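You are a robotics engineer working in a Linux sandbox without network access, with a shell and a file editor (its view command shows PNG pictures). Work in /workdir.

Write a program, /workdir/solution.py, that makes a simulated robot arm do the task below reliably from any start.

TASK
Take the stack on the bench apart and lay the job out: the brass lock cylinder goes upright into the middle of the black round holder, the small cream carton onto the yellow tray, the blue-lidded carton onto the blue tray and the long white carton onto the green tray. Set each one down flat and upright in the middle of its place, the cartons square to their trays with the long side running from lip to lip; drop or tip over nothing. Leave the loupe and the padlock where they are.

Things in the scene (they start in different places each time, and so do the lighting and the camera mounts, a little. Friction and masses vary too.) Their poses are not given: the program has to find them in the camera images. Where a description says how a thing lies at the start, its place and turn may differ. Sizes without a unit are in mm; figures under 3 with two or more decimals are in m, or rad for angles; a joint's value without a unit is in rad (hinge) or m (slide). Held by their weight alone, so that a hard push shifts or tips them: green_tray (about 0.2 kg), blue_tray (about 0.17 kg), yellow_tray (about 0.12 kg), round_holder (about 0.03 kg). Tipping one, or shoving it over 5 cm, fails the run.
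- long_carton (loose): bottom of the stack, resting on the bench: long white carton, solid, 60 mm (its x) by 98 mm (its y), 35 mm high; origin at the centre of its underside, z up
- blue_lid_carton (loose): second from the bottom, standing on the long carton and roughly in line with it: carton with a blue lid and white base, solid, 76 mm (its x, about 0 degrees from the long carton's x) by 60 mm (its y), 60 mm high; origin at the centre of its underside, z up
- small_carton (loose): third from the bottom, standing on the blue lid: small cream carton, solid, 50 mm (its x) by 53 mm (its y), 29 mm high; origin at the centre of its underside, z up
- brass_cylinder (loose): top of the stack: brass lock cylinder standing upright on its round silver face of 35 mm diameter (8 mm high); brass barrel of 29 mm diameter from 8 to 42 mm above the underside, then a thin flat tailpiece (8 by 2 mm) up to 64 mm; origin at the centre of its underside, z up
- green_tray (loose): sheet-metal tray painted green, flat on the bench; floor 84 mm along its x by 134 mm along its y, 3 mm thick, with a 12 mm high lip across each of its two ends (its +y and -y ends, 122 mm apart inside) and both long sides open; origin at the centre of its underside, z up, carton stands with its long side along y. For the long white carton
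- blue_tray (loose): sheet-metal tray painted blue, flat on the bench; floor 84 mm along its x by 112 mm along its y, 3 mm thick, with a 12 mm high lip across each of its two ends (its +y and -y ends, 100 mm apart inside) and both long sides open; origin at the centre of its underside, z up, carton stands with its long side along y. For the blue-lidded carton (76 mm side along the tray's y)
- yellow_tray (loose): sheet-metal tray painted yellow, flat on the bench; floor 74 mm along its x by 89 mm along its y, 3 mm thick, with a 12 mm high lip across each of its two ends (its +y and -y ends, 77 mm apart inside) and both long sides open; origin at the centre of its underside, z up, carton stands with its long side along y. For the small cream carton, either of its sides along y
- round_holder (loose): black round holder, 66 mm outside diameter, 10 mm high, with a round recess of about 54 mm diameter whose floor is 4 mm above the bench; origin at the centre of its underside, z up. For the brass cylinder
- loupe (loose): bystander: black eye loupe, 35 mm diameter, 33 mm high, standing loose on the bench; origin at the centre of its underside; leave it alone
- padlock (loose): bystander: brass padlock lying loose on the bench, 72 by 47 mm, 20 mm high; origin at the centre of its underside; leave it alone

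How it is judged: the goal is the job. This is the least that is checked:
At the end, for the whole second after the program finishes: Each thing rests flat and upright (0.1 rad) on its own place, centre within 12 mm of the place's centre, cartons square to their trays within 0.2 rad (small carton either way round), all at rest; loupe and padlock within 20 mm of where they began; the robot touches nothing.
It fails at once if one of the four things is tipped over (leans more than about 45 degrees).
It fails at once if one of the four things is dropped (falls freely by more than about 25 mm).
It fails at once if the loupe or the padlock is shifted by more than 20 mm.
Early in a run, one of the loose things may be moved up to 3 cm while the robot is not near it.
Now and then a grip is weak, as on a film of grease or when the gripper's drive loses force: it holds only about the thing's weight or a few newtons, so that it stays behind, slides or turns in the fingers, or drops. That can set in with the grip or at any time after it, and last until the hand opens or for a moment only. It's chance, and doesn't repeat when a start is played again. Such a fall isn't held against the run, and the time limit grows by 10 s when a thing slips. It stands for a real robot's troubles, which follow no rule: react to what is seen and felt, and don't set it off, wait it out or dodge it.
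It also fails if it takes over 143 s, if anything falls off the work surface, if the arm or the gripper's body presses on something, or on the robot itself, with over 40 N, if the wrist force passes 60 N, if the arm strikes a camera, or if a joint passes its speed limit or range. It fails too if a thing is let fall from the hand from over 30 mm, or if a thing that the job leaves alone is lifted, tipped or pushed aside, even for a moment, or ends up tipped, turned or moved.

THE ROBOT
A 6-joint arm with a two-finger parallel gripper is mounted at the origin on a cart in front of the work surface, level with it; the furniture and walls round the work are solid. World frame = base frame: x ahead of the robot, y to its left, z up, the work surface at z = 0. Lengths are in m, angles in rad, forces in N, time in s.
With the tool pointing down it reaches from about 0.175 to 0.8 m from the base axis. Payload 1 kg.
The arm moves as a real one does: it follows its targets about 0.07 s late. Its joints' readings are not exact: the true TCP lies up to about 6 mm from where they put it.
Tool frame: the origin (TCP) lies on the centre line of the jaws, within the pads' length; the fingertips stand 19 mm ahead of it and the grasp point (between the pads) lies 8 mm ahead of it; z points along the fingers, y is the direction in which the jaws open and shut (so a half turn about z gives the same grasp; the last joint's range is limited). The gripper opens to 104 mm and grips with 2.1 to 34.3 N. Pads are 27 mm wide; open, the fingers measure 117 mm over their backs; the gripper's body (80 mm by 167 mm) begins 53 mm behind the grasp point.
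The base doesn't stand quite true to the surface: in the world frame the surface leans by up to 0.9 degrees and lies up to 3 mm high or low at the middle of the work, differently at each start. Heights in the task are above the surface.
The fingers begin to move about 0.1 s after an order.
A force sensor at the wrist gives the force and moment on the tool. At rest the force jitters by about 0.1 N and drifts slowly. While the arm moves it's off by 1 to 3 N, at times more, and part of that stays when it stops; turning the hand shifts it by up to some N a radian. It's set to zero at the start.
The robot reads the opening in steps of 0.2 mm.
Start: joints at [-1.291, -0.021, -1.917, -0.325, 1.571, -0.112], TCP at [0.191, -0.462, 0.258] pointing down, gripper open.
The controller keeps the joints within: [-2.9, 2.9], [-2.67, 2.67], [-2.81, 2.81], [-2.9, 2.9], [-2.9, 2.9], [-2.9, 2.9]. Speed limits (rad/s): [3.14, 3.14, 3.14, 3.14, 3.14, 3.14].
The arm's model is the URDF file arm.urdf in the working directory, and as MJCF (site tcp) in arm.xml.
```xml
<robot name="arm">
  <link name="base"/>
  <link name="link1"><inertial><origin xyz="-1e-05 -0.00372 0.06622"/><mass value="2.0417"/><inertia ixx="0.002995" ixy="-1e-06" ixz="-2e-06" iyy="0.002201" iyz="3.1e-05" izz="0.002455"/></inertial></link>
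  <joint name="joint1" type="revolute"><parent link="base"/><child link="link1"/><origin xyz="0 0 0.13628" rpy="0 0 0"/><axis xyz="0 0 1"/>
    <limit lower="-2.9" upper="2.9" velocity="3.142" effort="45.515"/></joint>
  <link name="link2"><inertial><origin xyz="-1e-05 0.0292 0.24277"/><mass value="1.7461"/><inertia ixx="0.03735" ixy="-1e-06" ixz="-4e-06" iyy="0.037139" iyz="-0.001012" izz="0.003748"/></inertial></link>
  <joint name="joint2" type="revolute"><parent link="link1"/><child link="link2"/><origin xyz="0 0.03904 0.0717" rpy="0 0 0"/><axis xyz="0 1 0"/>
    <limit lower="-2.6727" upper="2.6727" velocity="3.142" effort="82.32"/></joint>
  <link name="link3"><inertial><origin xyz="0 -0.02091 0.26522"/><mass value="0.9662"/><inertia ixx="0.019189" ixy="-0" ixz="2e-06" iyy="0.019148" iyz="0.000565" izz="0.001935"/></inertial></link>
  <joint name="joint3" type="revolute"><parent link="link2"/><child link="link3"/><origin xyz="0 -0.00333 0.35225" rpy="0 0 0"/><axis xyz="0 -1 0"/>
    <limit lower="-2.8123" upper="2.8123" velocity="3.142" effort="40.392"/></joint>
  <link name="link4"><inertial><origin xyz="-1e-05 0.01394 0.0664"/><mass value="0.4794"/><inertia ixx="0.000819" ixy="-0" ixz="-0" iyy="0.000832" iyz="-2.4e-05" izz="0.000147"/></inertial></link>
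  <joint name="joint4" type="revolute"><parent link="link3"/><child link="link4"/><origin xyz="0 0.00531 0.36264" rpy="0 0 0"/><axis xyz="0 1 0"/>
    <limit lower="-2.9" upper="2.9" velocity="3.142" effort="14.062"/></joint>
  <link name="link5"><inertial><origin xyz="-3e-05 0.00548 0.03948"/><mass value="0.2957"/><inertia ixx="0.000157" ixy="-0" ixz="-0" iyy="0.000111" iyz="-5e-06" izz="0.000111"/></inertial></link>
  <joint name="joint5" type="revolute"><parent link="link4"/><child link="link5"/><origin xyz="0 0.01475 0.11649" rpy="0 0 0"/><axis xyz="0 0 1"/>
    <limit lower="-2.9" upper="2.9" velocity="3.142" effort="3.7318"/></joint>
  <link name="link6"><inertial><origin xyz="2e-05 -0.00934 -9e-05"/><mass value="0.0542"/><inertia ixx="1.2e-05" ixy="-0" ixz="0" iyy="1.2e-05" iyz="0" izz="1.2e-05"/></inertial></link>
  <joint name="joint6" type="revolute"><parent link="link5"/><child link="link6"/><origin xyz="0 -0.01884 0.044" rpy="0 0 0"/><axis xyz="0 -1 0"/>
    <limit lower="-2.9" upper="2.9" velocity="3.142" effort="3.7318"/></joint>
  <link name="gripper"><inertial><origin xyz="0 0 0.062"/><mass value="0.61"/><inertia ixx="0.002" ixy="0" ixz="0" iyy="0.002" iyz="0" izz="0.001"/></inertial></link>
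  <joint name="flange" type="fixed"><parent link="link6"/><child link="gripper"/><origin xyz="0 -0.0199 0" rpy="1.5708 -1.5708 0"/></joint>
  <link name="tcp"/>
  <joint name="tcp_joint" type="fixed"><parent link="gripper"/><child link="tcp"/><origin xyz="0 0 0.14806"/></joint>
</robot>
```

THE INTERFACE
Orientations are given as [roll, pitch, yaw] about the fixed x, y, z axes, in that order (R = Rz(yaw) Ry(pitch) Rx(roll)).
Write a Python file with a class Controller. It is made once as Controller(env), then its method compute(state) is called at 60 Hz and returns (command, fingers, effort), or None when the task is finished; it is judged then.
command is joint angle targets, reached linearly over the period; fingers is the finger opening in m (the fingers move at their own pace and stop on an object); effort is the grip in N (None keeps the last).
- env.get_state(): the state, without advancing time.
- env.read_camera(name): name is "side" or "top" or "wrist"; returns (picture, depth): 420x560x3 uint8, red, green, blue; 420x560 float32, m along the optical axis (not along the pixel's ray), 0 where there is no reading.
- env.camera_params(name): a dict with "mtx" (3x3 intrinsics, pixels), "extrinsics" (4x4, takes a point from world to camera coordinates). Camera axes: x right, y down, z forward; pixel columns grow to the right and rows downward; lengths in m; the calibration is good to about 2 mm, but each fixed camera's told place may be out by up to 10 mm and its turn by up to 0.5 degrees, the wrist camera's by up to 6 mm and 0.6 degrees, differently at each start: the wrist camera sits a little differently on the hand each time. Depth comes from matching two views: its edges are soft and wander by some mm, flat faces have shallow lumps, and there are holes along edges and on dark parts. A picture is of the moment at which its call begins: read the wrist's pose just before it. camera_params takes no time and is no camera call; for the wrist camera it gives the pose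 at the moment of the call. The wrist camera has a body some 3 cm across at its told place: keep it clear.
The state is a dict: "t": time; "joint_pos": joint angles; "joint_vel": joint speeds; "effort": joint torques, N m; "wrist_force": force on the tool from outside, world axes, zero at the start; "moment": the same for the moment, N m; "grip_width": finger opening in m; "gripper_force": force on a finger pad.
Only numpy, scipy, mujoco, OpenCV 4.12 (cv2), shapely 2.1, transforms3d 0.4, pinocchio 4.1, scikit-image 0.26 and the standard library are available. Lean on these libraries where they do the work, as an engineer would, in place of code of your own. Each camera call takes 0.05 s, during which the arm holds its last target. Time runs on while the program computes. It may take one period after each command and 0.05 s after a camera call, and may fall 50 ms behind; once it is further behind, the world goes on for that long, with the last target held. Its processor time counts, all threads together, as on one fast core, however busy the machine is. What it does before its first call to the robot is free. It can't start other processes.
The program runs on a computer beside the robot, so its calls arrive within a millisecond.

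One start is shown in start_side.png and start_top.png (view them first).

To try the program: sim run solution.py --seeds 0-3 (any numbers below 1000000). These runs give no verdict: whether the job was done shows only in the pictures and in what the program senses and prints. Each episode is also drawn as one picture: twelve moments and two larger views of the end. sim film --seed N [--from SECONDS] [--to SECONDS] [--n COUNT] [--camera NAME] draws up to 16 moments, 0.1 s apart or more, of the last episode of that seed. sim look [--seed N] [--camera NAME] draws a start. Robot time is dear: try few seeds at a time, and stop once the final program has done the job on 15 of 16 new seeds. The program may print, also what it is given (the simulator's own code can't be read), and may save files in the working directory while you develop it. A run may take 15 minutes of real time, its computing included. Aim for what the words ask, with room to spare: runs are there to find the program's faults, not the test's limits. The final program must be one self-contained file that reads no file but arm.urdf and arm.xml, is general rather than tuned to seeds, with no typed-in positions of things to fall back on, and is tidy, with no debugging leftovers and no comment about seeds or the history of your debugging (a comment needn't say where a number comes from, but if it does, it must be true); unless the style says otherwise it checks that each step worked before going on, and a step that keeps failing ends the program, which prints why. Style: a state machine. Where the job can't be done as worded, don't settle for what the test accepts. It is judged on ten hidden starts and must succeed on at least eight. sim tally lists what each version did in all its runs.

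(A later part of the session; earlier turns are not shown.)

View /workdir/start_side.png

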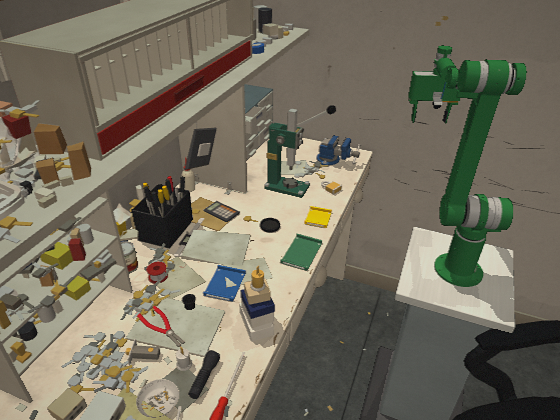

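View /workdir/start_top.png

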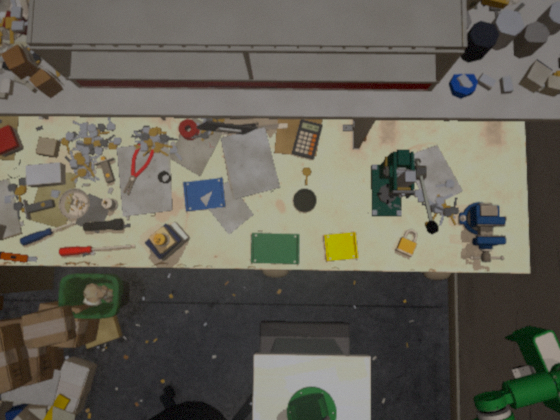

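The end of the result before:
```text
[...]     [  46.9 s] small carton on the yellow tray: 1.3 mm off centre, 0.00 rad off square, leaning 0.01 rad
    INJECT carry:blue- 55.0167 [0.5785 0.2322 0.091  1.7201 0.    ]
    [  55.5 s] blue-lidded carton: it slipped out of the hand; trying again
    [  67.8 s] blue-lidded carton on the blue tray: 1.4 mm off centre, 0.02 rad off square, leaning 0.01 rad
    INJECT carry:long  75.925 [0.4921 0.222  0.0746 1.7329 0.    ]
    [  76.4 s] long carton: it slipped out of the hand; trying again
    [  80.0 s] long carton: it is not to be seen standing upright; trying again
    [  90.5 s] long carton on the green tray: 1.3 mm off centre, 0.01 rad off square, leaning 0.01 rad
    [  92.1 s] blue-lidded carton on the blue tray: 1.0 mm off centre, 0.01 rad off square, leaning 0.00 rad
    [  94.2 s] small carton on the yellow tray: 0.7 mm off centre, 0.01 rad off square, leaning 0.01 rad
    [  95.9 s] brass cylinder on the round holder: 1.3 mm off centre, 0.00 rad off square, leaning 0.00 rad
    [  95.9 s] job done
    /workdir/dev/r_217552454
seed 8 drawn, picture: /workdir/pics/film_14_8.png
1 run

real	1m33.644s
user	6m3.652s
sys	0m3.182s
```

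```bash
cd /workdir; rm -f dev/r_217552454.pkl; sim film --seed 8 --from 75.8 --to 83 --n 12 --camera wrist; cp $(ls -t pics/part* | head -1) dev/o.png; wc -l solution.py; sed -n '/^# -* planning/,$p' solution.py
```

View /workdir/dev/o.png

```text
picture: /workdir/pics/part_1_8.png
949 solution.py
# ---------------------------------------------------------------- planning

def finger_boxes(opening):
    half = FINGER_THICKNESS / 2
    return [(0.0, side * (opening / 2 + half), PAD_HALF_WIDTH, half, -FINGERTIP, 0.045) for side in (-1, 1)]


def side_gaps(points, poses, boxes):
    """For each box, the horizontal distances [pose, point] from it to the points."""
    along, across = along_across(points[None, :, :2] - poses[:, None, :2], poses[:, 3:4])
    return [np.maximum(np.abs(along - x) - half_x, np.abs(across - y) - half_y)
            for x, y, half_x, half_y, _, _ in boxes]


def points_near(points, poses, radius):
    distance, _ = cKDTree(poses[:, :2]).query(points[:, :2], distance_upper_bound=radius)
    return points[np.isfinite(distance)]


class Scene:
    """The obstacles: a height field of what is on the bench and a cloud of the furniture."""

    CENTRE, HALF_SIZE, CELL = (CART_FRONT + 0.24, 0.0), (0.24, 0.76), 0.004

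    def __init__(self, top, side, stack_xy):
        self.grid = self.height_field(top)
        self.heights = np.where(self.grid.known, self.grid.z, 0.0)
        cloud = np.vstack([view.points[view.measured] for view in (top, side)])
        cloud = cloud[(cloud[:, 0] > CART_FRONT) & (np.hypot(cloud[:, 0], cloud[:, 1]) < REACH + 0.15)
                      & (cloud[:, 2] > 0.08) & (cloud[:, 2] < 0.55)]
        cloud = cloud[(cloud[:, 2] > TALL) | (np.linalg.norm(cloud[:, :2] - stack_xy, axis=1) > 0.10)]
        voxels, counts = np.unique(np.round(cloud / 0.012), axis=0, return_counts=True)
        voxels = voxels[counts > 1]
        solid = cKDTree(voxels).query_ball_point(voxels, 2.1, return_length=True) > 3
        self.furniture = voxels[solid] * 0.012
        self.tips = {}      # the highest point of each standing item, which depth may miss

    def height_field(self, view):
        return HeightMap(view, view.smooth & (view.points[..., 2] < TALL), self.CENTRE, self.HALF_SIZE, self.CELL)

    def update(self, view):
        grid = self.height_field(view)
        self.heights[grid.hit] = grid.z[grid.hit]

    def add(self, item, at):
        self.tips[item] = np.r_[at.xy, at.z + item.top + item.tail]

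    def remove(self, item, at):
        margin = 0.008 + item.top * np.sin(at.lean)
        along, across = along_across(self.grid.xy - at.xy, at.yaw)
        cells = (np.abs(along) < item.length / 2 + margin) & (np.abs(across) < item.width / 2 + margin)
        self.heights[cells] = np.minimum(self.heights[cells], at.z)
        self.tips.pop(item, None)

    def columns(self, poses, above):
        cells = self.heights > above
        points = np.column_stack([self.grid.xy[cells], self.heights[cells]])
        return points_near(np.vstack([points, *self.tips.values()]), poses, 0.16)

    def safe_heights(self, poses, boxes, margin, headroom):
        """Lowest TCP height at each pose that keeps the boxes over all within `margin` of them."""
        points = self.columns(poses, LOW)
        points = points[np.argsort(-points[:, 2])]      # keep the highest of every few cells
        patches = np.floor(points[:, :2] / (2 * self.CELL)) @ [1000, 1]
        points = points[np.unique(patches, return_index=True)[1]]
        return np.max([np.where(gap < margin, points[:, 2], 0).max(axis=1, initial=0) + headroom - box[4]
                       for box, gap in zip(boxes, side_gaps(points, poses, boxes))], axis=0)

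    def bench_clearance(self, pose, boxes):
        """Least distance from the boxes to the things on the bench."""
        points = self.columns(pose[None], pose[2] + min(box[4] for box in boxes) - 0.03)
        return min(np.maximum(gap, pose[2] + box[4] - points[:, 2]).min(initial=0.03)
                   for box, gap in zip(boxes, side_gaps(points, pose[None], boxes)))

    def furniture_clearance(self, poses):
        """Distance from the hand to the furniture at each pose; negative if they overlap."""
        points = points_near(self.furniture, poses, 0.17)
        height = points[:, 2] - poses[:, 2:3]
        distances = [np.maximum(gap, np.maximum(box[4] - height, height - box[5]))
                     for box, gap in zip(HAND_BOXES, side_gaps(points, poses, HAND_BOXES))]
        return np.min(distances, axis=(0, 2), initial=FURNITURE_GAP)

    def furniture_cost(self, poses):
        """Penalty, in metres of detour, for bringing the hand close to the furniture."""
        if len(poses) == 0:
            return 0.0
        closeness = 1 - self.furniture_clearance(poses) / FURNITURE_GAP
        return np.inf if closeness.max() >= 1 else 4 * closeness.max() ** 3 + np.mean(closeness ** 2)

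    def route(self, start, goal, boxes, margin, floors, lanes):
        """Waypoints to `goal`, or None: straight or by a lane (an x value), no lower than a floor.

        A detour may also swing out along the bench, which makes room to turn the hand.
        """
        share = np.linspace(0, 1, 37)
        straight = start + share[:, None] * (goal - start)
        bulge = np.sin(np.pi / 2 * np.minimum(1, 3 * np.minimum(share, 1 - share)))
        best, least_cost = None, np.inf
        for lane, swing in ((None, 0.0), *product(lanes, (0.0, 0.06, -0.06))):
            poses = straight.copy()
            if lane is not None:
                poses[:, 0] += bulge * (lane - poses[:, 0])
                poses[:, 1] += bulge * swing
            if np.linalg.norm(np.diff(poses[:, :3], axis=0), axis=1).sum() > least_cost:
                continue
            safe = self.safe_heights(poses, boxes, margin, HEADROOM)
            run = np.r_[0, np.cumsum(np.linalg.norm(np.diff(poses, axis=0) * [1, 1, 0, 0.1, 0], axis=1))]
            for floor in floors:
                ramps = (safe - 2.0 * np.abs(run[:, None] - run)).max(axis=1)
                poses[:, 2] = np.maximum(ramps, max(floor, min(start[2], goal[2])))
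                waypoints = np.vstack([np.linspace(start, poses[0], 4), poses, np.linspace(poses[-1], goal, 4)])
                length = np.linalg.norm(np.diff(waypoints[:, :3], axis=0), axis=1).sum()
                cost = length + 2 * np.diff(run) @ (safe[1:] > floor + 0.002)   # rather round things than over
                if cost < least_cost - 0.005:
                    cost += self.furniture_cost(waypoints[np.abs(waypoints - start).max(axis=1) > 0.005])
                if cost < least_cost - 0.005:
                    best, least_cost = waypoints, cost
        return best

    def look_pose(self, target, distance, yaws, present_yaw):
        """A safe pose, `distance` or more over the point `target`, that has it in the wrist's view."""
        options = []
        for yaw in yaws:
            for aside in (0.0, 0.04, -0.04, 0.075, -0.075):
                xy = target[:2] - 0.025 * heading(yaw) + aside * heading(yaw + np.pi / 2)
                if abs(yaw - np.arctan2(xy[1], xy[0])) < MAX_TWIST:
                    options.append(([*xy, target[2] + distance, yaw, 0], 3 * abs(aside)))
        poses, costs = map(np.array, zip(*options))
        safe = self.safe_heights(poses, HAND_BOXES + finger_boxes(FULL_OPENING), 0.055, 0.025)
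        poses[:, 2] = np.maximum(poses[:, 2], safe)
        costs += poses[:, 2] + 0.1 * np.abs(poses[:, 3] - present_yaw)
        return poses[np.argmin(costs + [self.furniture_cost(pose[None]) for pose in poses])]

    def stances(self, item, at, tip_height, play):
        """(cost, pose) for each way the open hand fits round the item standing at `at`."""
        options = []
        for yaw in reachable_yaws(at.xy, at.yaw, item.symmetry):
            pose = np.array([*at.xy, at.z + tip_height + FINGERTIP, yaw, 0])
            fingers = self.bench_clearance(pose, finger_boxes(item.width + play))
            body = self.bench_clearance(pose, HAND_BOXES)
            furniture = self.furniture_cost(np.array([pose, raised(pose, item.withdrawal)]))
            if fingers > 0 and body > 0 and np.isfinite(furniture):
                options.append((max(0, 1 - fingers / 0.004) + 2 * max(0, 1 - body / 0.02) ** 2 + furniture, pose))
        return options

    def plan_grasp(self, item, at, place_at, present_yaw):
        """(grasp pose, opening) of the roomiest grasp that also fits at the place, or None."""
        options = []
        for tip_height in item.tip_heights:
            set_downs = self.stances(item, place_at, tip_height, 0.014)
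            for play in (0.024, 0.012):
                for pick_cost, pick in self.stances(item, at, tip_height, play):
                    for place_cost, place in set_downs:
                        turning = abs(pick[3] - present_yaw) + abs(place[3] - pick[3])
                        cost = pick_cost + place_cost + 0.05 * turning + 20 * tip_height - 20 * play
                        options.append((cost, pick, item.width + play))
        return min(options, key=lambda option: option[0])[1:] if options else None


# ----------------------------------------------------------- state machine

class State(Enum):
    SURVEY = auto()         # calibrate the wrist camera, find the rough layout
    FIND_PLACE = auto()     # measure the present item's place with the empty hand
    FIND_ITEM = auto()      # measure the item
    GRASP = auto()
    LIFT = auto()           # lift a little and see that the item came along
    CARRY = auto()
    ALIGN = auto()          # measure the place again, and the item in the hand
    SET_DOWN = auto()
    RELEASE = auto()
    VERIFY = auto()         # see that the item stands centred and square
    RECOVER = auto()        # let go and back off for a new try
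    DONE = auto()
    FAILED = auto()


class Abort(Exception):
    """A fault after which the arm must not move on."""


class Controller:
    """Each state is a generator that yields once per period and returns the next state."""

    def __init__(self, env):
        self.env = env
        self.arm = Arm()
        self.sensed = None
        self.joints = None                  # commanded, like the pose and the opening
        self.pose = None
        self.opening = FULL_OPENING
        self.camera_error = np.zeros(3)
        self.scene = None
        self.places = {}                    # latest sighting of each place
        self.agenda = [*JOB, *JOB[-2::-1]]  # each item in turn, then a second look at the earlier ones
        self.placed = set()
        self.stack_xy = None
        self.item_at = None                 # where the present item is thought to stand
        self.hold = None
        self.held_width = 0.0               # zero while the hand is empty
        self.failures = Counter()
        self.machine = self.run()

    def compute(self, state):
        self.sensed = state
        try:
            next(self.machine)
        except StopIteration:
            return None
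        return self.joints, self.opening, GRIP_FORCE

    def run(self):
        self.joints = np.array(self.sensed["joint_pos"])
        position, rotation = self.arm.frame(self.joints)
        self.pose = np.r_[position, np.arctan2(rotation[1, 0], rotation[0, 0]), 0]
        handlers = {State.SURVEY: self.survey, State.FIND_PLACE: self.find_place,
                    State.FIND_ITEM: self.find_item, State.GRASP: self.grasp,
                    State.LIFT: self.lift, State.CARRY: self.carry, State.ALIGN: self.align,
                    State.SET_DOWN: self.set_down, State.RELEASE: self.release,
                    State.VERIFY: self.verify, State.RECOVER: self.recover}
        state = State.SURVEY
        while state in handlers:
            try:
                state = yield from handlers[state]()
            except Abort as fault:
                self.report(f"stopping: {fault}")
                state = State.FAILED
        self.report("job done" if state is State.DONE else "job NOT done")

    @property
    def item(self):
        return self.agenda[0]

    @property
    def place_at(self):
        return self.places[self.item.place]

    def report(self, text):
        print(f"[{self.sensed['t']:6.1f} s] {text}")

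    def retry(self, state, reason):
        """Go to `state` after a failed step, unless that step keeps failing."""
        self.failures[self.item, reason] += 1
        if self.failures[self.item, reason] >= MAX_FAILURES:
            self.report(f"giving up on the {self.item.name}: {reason}, {MAX_FAILURES} times")
            return State.FAILED
        self.report(f"{self.item.name}: {reason}; trying again")
        return state

    # States

    def survey(self):
        yield from self.wait(0.1)
        self.camera_error = np.zeros(3)
        view, local = self.wrist_view()
        fingers = ndimage.binary_closing(view.measured & (local[..., 2] < 0.04))
        error = finger_offset(local[ndimage.binary_erosion(fingers, iterations=2) & view.measured])
        if error is None:
            return self.retry(State.SURVEY, "the wrist camera does not show the fingers")
        self.camera_error = error
        top, side = level(take_view(self.env, "top")), level(take_view(self.env, "side"))
        grid = HeightMap(top, top.points[..., 2] < 0.4, Scene.CENTRE, Scene.HALF_SIZE, 0.003)
        self.item_at = spot_stack(grid)
        if self.item_at is None:
            return self.retry(State.SURVEY, "the stack is not in the top view")
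        self.stack_xy = self.item_at.xy
        for item in JOB:
            self.places[item.place] = spot_place(grid, item.place)
            if self.places[item.place] is None:
                return self.retry(State.SURVEY, f"the {item.place.name} is not in the top view")
        self.scene = Scene(top, side, self.stack_xy)
        self.scene.add(self.item, self.item_at)
        yield from self.move([READY_POSE], FREE_SPEED)
        return State.FIND_PLACE

    def find_place(self):
        place, guess = self.item.place, self.place_at
        for distance in (0.14, 0.20):
            view = yield from self.look_at(guess, 0, distance, 12 if place.round else 2)
            for turn in (0, np.pi / 2):
                seen = measure_place(view, place, replace(guess, yaw=guess.yaw + turn))
                if seen:
                    self.places[place] = seen
                    return State.FIND_ITEM
        return self.retry(State.FIND_PLACE, f"the {place.name} is not where it was")

    def find_item(self):
        item = self.item
        for distance, half_size, symmetry in ((0.09, 0.11, max(item.symmetry, 4)), (0.19, 0.22, 12)):
            view = yield from self.look_at(self.item_at, item.top, distance, symmetry)
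            seen = measure_item(view, item, self.item_at.xy, half_size)
            if seen:
                well_in_view = np.linalg.norm(seen.xy - self.item_at.xy) < 0.04
                self.item_at = seen
                self.scene.add(item, seen)
                if seen.z > LOW:
                    self.stack_xy = seen.xy
                return State.GRASP if well_in_view else self.retry(State.FIND_ITEM, "it has moved")
        self.item_at.xy = self.item_at.xy + 0.06 * heading(self.pose[3])
        return self.retry(State.FIND_ITEM, "it is not to be seen standing upright")

    def grasp(self):
        item = self.item
        self.scene.remove(item, self.item_at)
        plan = self.scene.plan_grasp(item, self.item_at, self.place_at, self.pose[3])
        if plan is None:
            return self.retry(State.FIND_ITEM, "there is no room for the hand")
        pose, self.opening = plan
        yield from self.travel(raised(pose, item.withdrawal))
        if (yield from self.descend([pose], NEAR_SPEED, BUMP_FORCE)):
            return self.retry(State.RECOVER, "the fingers met something on the way down")
        yield from self.set_fingers(0.0)
        self.held_width = self.sensed["grip_width"]
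        if abs(self.held_width - item.width) > 0.007:
            return self.retry(State.RECOVER, "the jaws did not close on it squarely")
        if self.grip_is_weak():
            return self.retry(State.RECOVER, "the grip is weak")
        return State.LIFT

    def lift(self):
        before = self.look_at_hold()[1]
        if before is None:
            return self.retry(State.RECOVER, "it is not between the fingers")
        yield from self.move([raised(self.pose, TEST_LIFT)], NEAR_SPEED / 2)
        yield from self.wait(0.15)
        self.hold = self.look_at_hold()[1]
        slide = self.hold.z - before.z if self.hold else TEST_LIFT
        if slide < MAX_SLIDE and abs(self.hold.pitch - before.pitch) < MAX_SWING and not self.grip_is_weak():
            return State.CARRY
        gap = np.clip(TEST_LIFT - slide, 0, TEST_LIFT)
        yield from self.descend([raised(self.pose, -gap)], 2 * TOUCH_SPEED, 2 * TOUCH_FORCE)
        return self.retry(State.RECOVER, "it slipped on lifting")

    def carry(self):
        # Stop a little short, so that the camera sees the nearer lip past the load.
        short = min(0.072 - self.item.place.size[1] / 2, 0.02)
        return State.ALIGN if (yield from self.bring_over_place(short)) else self.lost_load()

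    def align(self):
        for short in (None, 0.04, -0.015):
            if short is not None:
                yield from self.bring_over_place(short)
            yield from self.wait(0.15)
            view, self.hold = self.look_at_hold()
            if self.hold is None or self.load_is_lost():
                return self.lost_load()
            seen = measure_place(view, self.item.place, self.place_at)
            if seen:
                self.places[self.item.place] = seen
                return State.SET_DOWN
        return self.retry(State.CARRY, f"the {self.item.place.name} is not under the hand")

    def set_down(self):
        pose = self.set_down_pose()
        if abs(pose[3] - self.pose[3]) > 0.6:
            return self.retry(State.CARRY, "its place needs another turn of the hand")
        above = raised(pose, self.pose[2] - pose[2])
        touched = yield from self.descend([above, raised(pose, 0.006)], NEAR_SPEED, BUMP_FORCE)
        if not touched:
            yield from self.wait(0.15)
            touched = yield from self.descend([raised(pose, -0.006)], TOUCH_SPEED, TOUCH_FORCE)
        before, self.hold = self.hold, self.look_at_hold()[1]
        if self.hold is None or self.load_is_lost():
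            return self.lost_load()
        # In a weak grip the floor pushes the item up between the fingers almost unfelt.
        supported = touched or self.hold.z < before.z - 0.002
        if not supported or self.pose[2] - self.hold.z > self.place_at.z + 0.008:
            return self.retry(State.CARRY, "it did not come down on the floor of its place")
        return State.RELEASE

    def release(self):
        yield from self.let_go()
        return State.VERIFY

    def verify(self):
        item = self.item
        self.item_at = replace(self.place_at)
        self.scene.add(item, self.item_at)
        view = yield from self.look_at(self.item_at, item.top, 0.10, item.symmetry)
        seen = measure_item(view, item, self.place_at.xy, 0.11)
        if seen is None:
            return self.retry(State.FIND_ITEM, "it is not standing on its place")
        place_at = measure_place(view, item.place, self.place_at)
        if place_at is None:
            return self.retry(State.VERIFY, f"the {item.place.name} cannot be made out under it")
        self.item_at, self.places[item.place] = seen, place_at
        offset = np.linalg.norm(seen.xy - place_at.xy)
        skew = 0.0 if item.round else abs(wrap(seen.yaw - place_at.yaw, 2 * np.pi / item.symmetry))
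        self.report(f"{item.name} on the {item.place.name}: {offset * 1000:.1f} mm off centre, "
                    f"{skew:.2f} rad off square, leaning {seen.lean:.2f} rad")
        if offset > MAX_OFFSET or skew > MAX_SKEW or seen.lean > MAX_LEAN:
            return self.retry(State.GRASP, "it does not stand well")
        self.placed.add(self.agenda.pop(0))
        return self.next_item()

    def recover(self):
        yield from self.let_go()
        return State.FIND_ITEM

    # Steps shared by the states

    def next_item(self):
        if len(self.placed) == len(JOB):
            return State.VERIFY if self.agenda and self.sensed["t"] < LAST_INSPECTION else State.DONE
        below = JOB[JOB.index(self.item) + 1:]
        self.item_at = Sighting(self.stack_xy, sum(item.top for item in below), self.pose[3])
        return State.FIND_PLACE

    def lost_load(self):
        self.item_at = Sighting(self.pose[:2].copy(), self.place_at.z, self.pose[3])
        return self.retry(State.RECOVER, "it slipped out of the hand")

    def set_down_pose(self):
        """The hand pose that stands the held item level in the middle of its place."""
        place_at, hold = self.place_at, self.hold
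        options = self.scene.stances(self.item, place_at, hold.z - FINGERTIP + 0.002, 0.014)
        if not options:
            raise Abort(f"there is no room for the hand at the {self.item.place.name}")
        yaw = min(options, key=lambda option: option[0] + 0.1 * abs(option[1][3] - self.pose[3]))[1][3]
        pitch = -np.clip(hold.pitch, -0.45, 0.45) if abs(hold.pitch) > MAX_LEAN else 0.0
        position = np.r_[place_at.xy, place_at.z] - tool_rotation(yaw, pitch) @ [hold.x, 0, hold.z]
        return np.r_[position, yaw, pitch]

    def bring_over_place(self, short):
        """Carry the load to a point `short` of its place. False if it was lost on the way."""
        item, hold = self.item, self.hold
        goal = self.set_down_pose()
        goal[:2] -= short * heading(goal[3])
        goal[4] = 0
        hang = hold.z + item.length / 2 * abs(np.sin(hold.pitch))
        boxes = HAND_BOXES + [(hold.x, 0.0, item.length / 2 + 0.003, item.width / 2 + FINGER_THICKNESS, -hang, 0.0)]
        floor = self.place_at.z - item.place.floor + CARRY_HEIGHT + hang
        goal[2] = max(floor, self.scene.safe_heights(goal[None], boxes, 0.015, HEADROOM)[0])
        front = min(self.stack_xy[0], *(seen.xy[0] for seen in self.places.values()))
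        lanes = front + 0.045 * np.arange(5)    # all over the bench
        route = self.scene.route(self.pose, goal, boxes, 0.025, [floor], lanes)
        if route is None:
            raise Abort(f"there is no free way to the {item.place.name}")
        return (yield from self.move(route, CARRY_SPEED, self.load_is_lost))

    def let_go(self):
        self.held_width = 0.0
        yield from self.set_fingers(max(self.opening, max(self.item.width, self.sensed["grip_width"]) + 0.012))
        if self.sensed["grip_width"] < self.opening - 0.005:
            raise Abort("the fingers do not open")
        yield from self.move([raised(self.pose, self.item.withdrawal)], 1.5 * NEAR_SPEED)

    def look_at(self, sighting, height, distance, symmetry):
        """Bring the empty hand over a thing and return the wrist camera's view."""
        self.opening = FULL_OPENING
        yaws = reachable_yaws(sighting.xy, sighting.yaw, symmetry)
        goal = self.scene.look_pose(np.r_[sighting.xy, sighting.z + height], distance, yaws, self.pose[3])
        yield from self.travel(goal)
        yield from self.wait(0.25)
        view = self.wrist_view()[0]
        self.scene.update(view)
        return view

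    def travel(self, goal):
        """Take the empty hand to `goal`: up first and down last, if the furniture allows."""
        span = (0.0, 0.0, PAD_HALF_WIDTH, FULL_OPENING / 2 + FINGER_THICKNESS, -FINGERTIP, 0.045)
        lanes = min(self.pose[0], goal[0]) - np.array([0.0, 0.05, 0.10])
        floors = sorted([self.pose[2], goal[2]], reverse=True)
        route = self.scene.route(self.pose, goal, HAND_BOXES + [span], 0.03, floors, lanes[lanes > 0.25])
        if route is None:
            raise Abort("there is no free way for the hand")
        yield from self.move(route, FREE_SPEED)

    def look_at_hold(self):
        view, local = self.wrist_view()
        return view, measure_hold(local[view.measured], self.item)

    def wrist_view(self):
        """The calibrated wrist view, less the hand itself, and its points in the tool frame."""
        position, rotation = self.arm.frame(self.env.get_state()["joint_pos"])
        view = take_view(self.env, "wrist")
        view.points -= rotation @ self.camera_error
        local = cv2.transform(view.points, np.column_stack([rotation.T, -rotation.T @ position]))
        hand = np.all(np.abs(local[..., :2]) < [0.03, 0.09], axis=-1) & (local[..., 2] < FINGERTIP + 0.008)
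        view.smooth &= ~ndimage.binary_dilation(hand, iterations=4)
        return view, local

    def grip_is_weak(self):
        return self.sensed["gripper_force"] < 0.8 * GRIP_FORCE

    def load_is_lost(self):
        return self.sensed["grip_width"] < self.held_width - 0.006

    def descend(self, waypoints, speed, force):
        """Go down until the upward force has grown by `force` or a load is lost. True if stopped."""
        limit = self.sensed["wrist_force"][2] + force
        if (yield from self.move(waypoints, speed,
                                 lambda: self.sensed["wrist_force"][2] > limit or self.load_is_lost())):
            return False
        # The target runs ahead of the arm: take it back so that the arm does not press on.
        lag = self.arm.frame(self.sensed["joint_pos"])[0][2] - self.pose[2]
        self.command(raised(self.pose, np.clip(lag - 0.001, 0, 0.008)))
        return True

    def move(self, waypoints, speed, stop=None):
        """Follow the waypoints. Returns False if `stop` ended the move early."""
        path = timed_path([self.pose, *waypoints], speed)
        progress, pace = 0.0, 1.0
        while progress < len(path) - 1:
            if stop and stop():
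                return False
            if np.linalg.norm(self.sensed["wrist_force"]) > CRASH_FORCE:
                raise Abort("the hand ran into something")
            # A load in a weakened grip is moved more gently.
            pace += np.clip((0.6 if self.held_width and self.grip_is_weak() else 1.0) - pace, -0.02, 0.02)
            index, part = int(progress), progress % 1
            self.command((1 - part) * path[index] + part * path[index + 1])
            progress += pace
            yield
        return True

    def command(self, pose):
        joints = self.arm.solve(pose, self.joints)
        if joints is None or np.abs(joints - self.joints).max() > 2.8 / RATE:
            raise Abort("the arm cannot follow the path")
        self.pose, self.joints = pose, joints

    def set_fingers(self, opening):
        """Order an opening and wait until the fingers have come to rest."""
        self.opening = min(opening, FULL_OPENING)
        yield from self.wait(0.2)
        for _ in range(20):
            before = self.sensed["grip_width"]
            yield from self.wait(0.1)
            if abs(self.sensed["grip_width"] - before) < 0.0005:
                break

    def wait(self, seconds):
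        for _ in range(round(seconds * RATE)):
            yield
```

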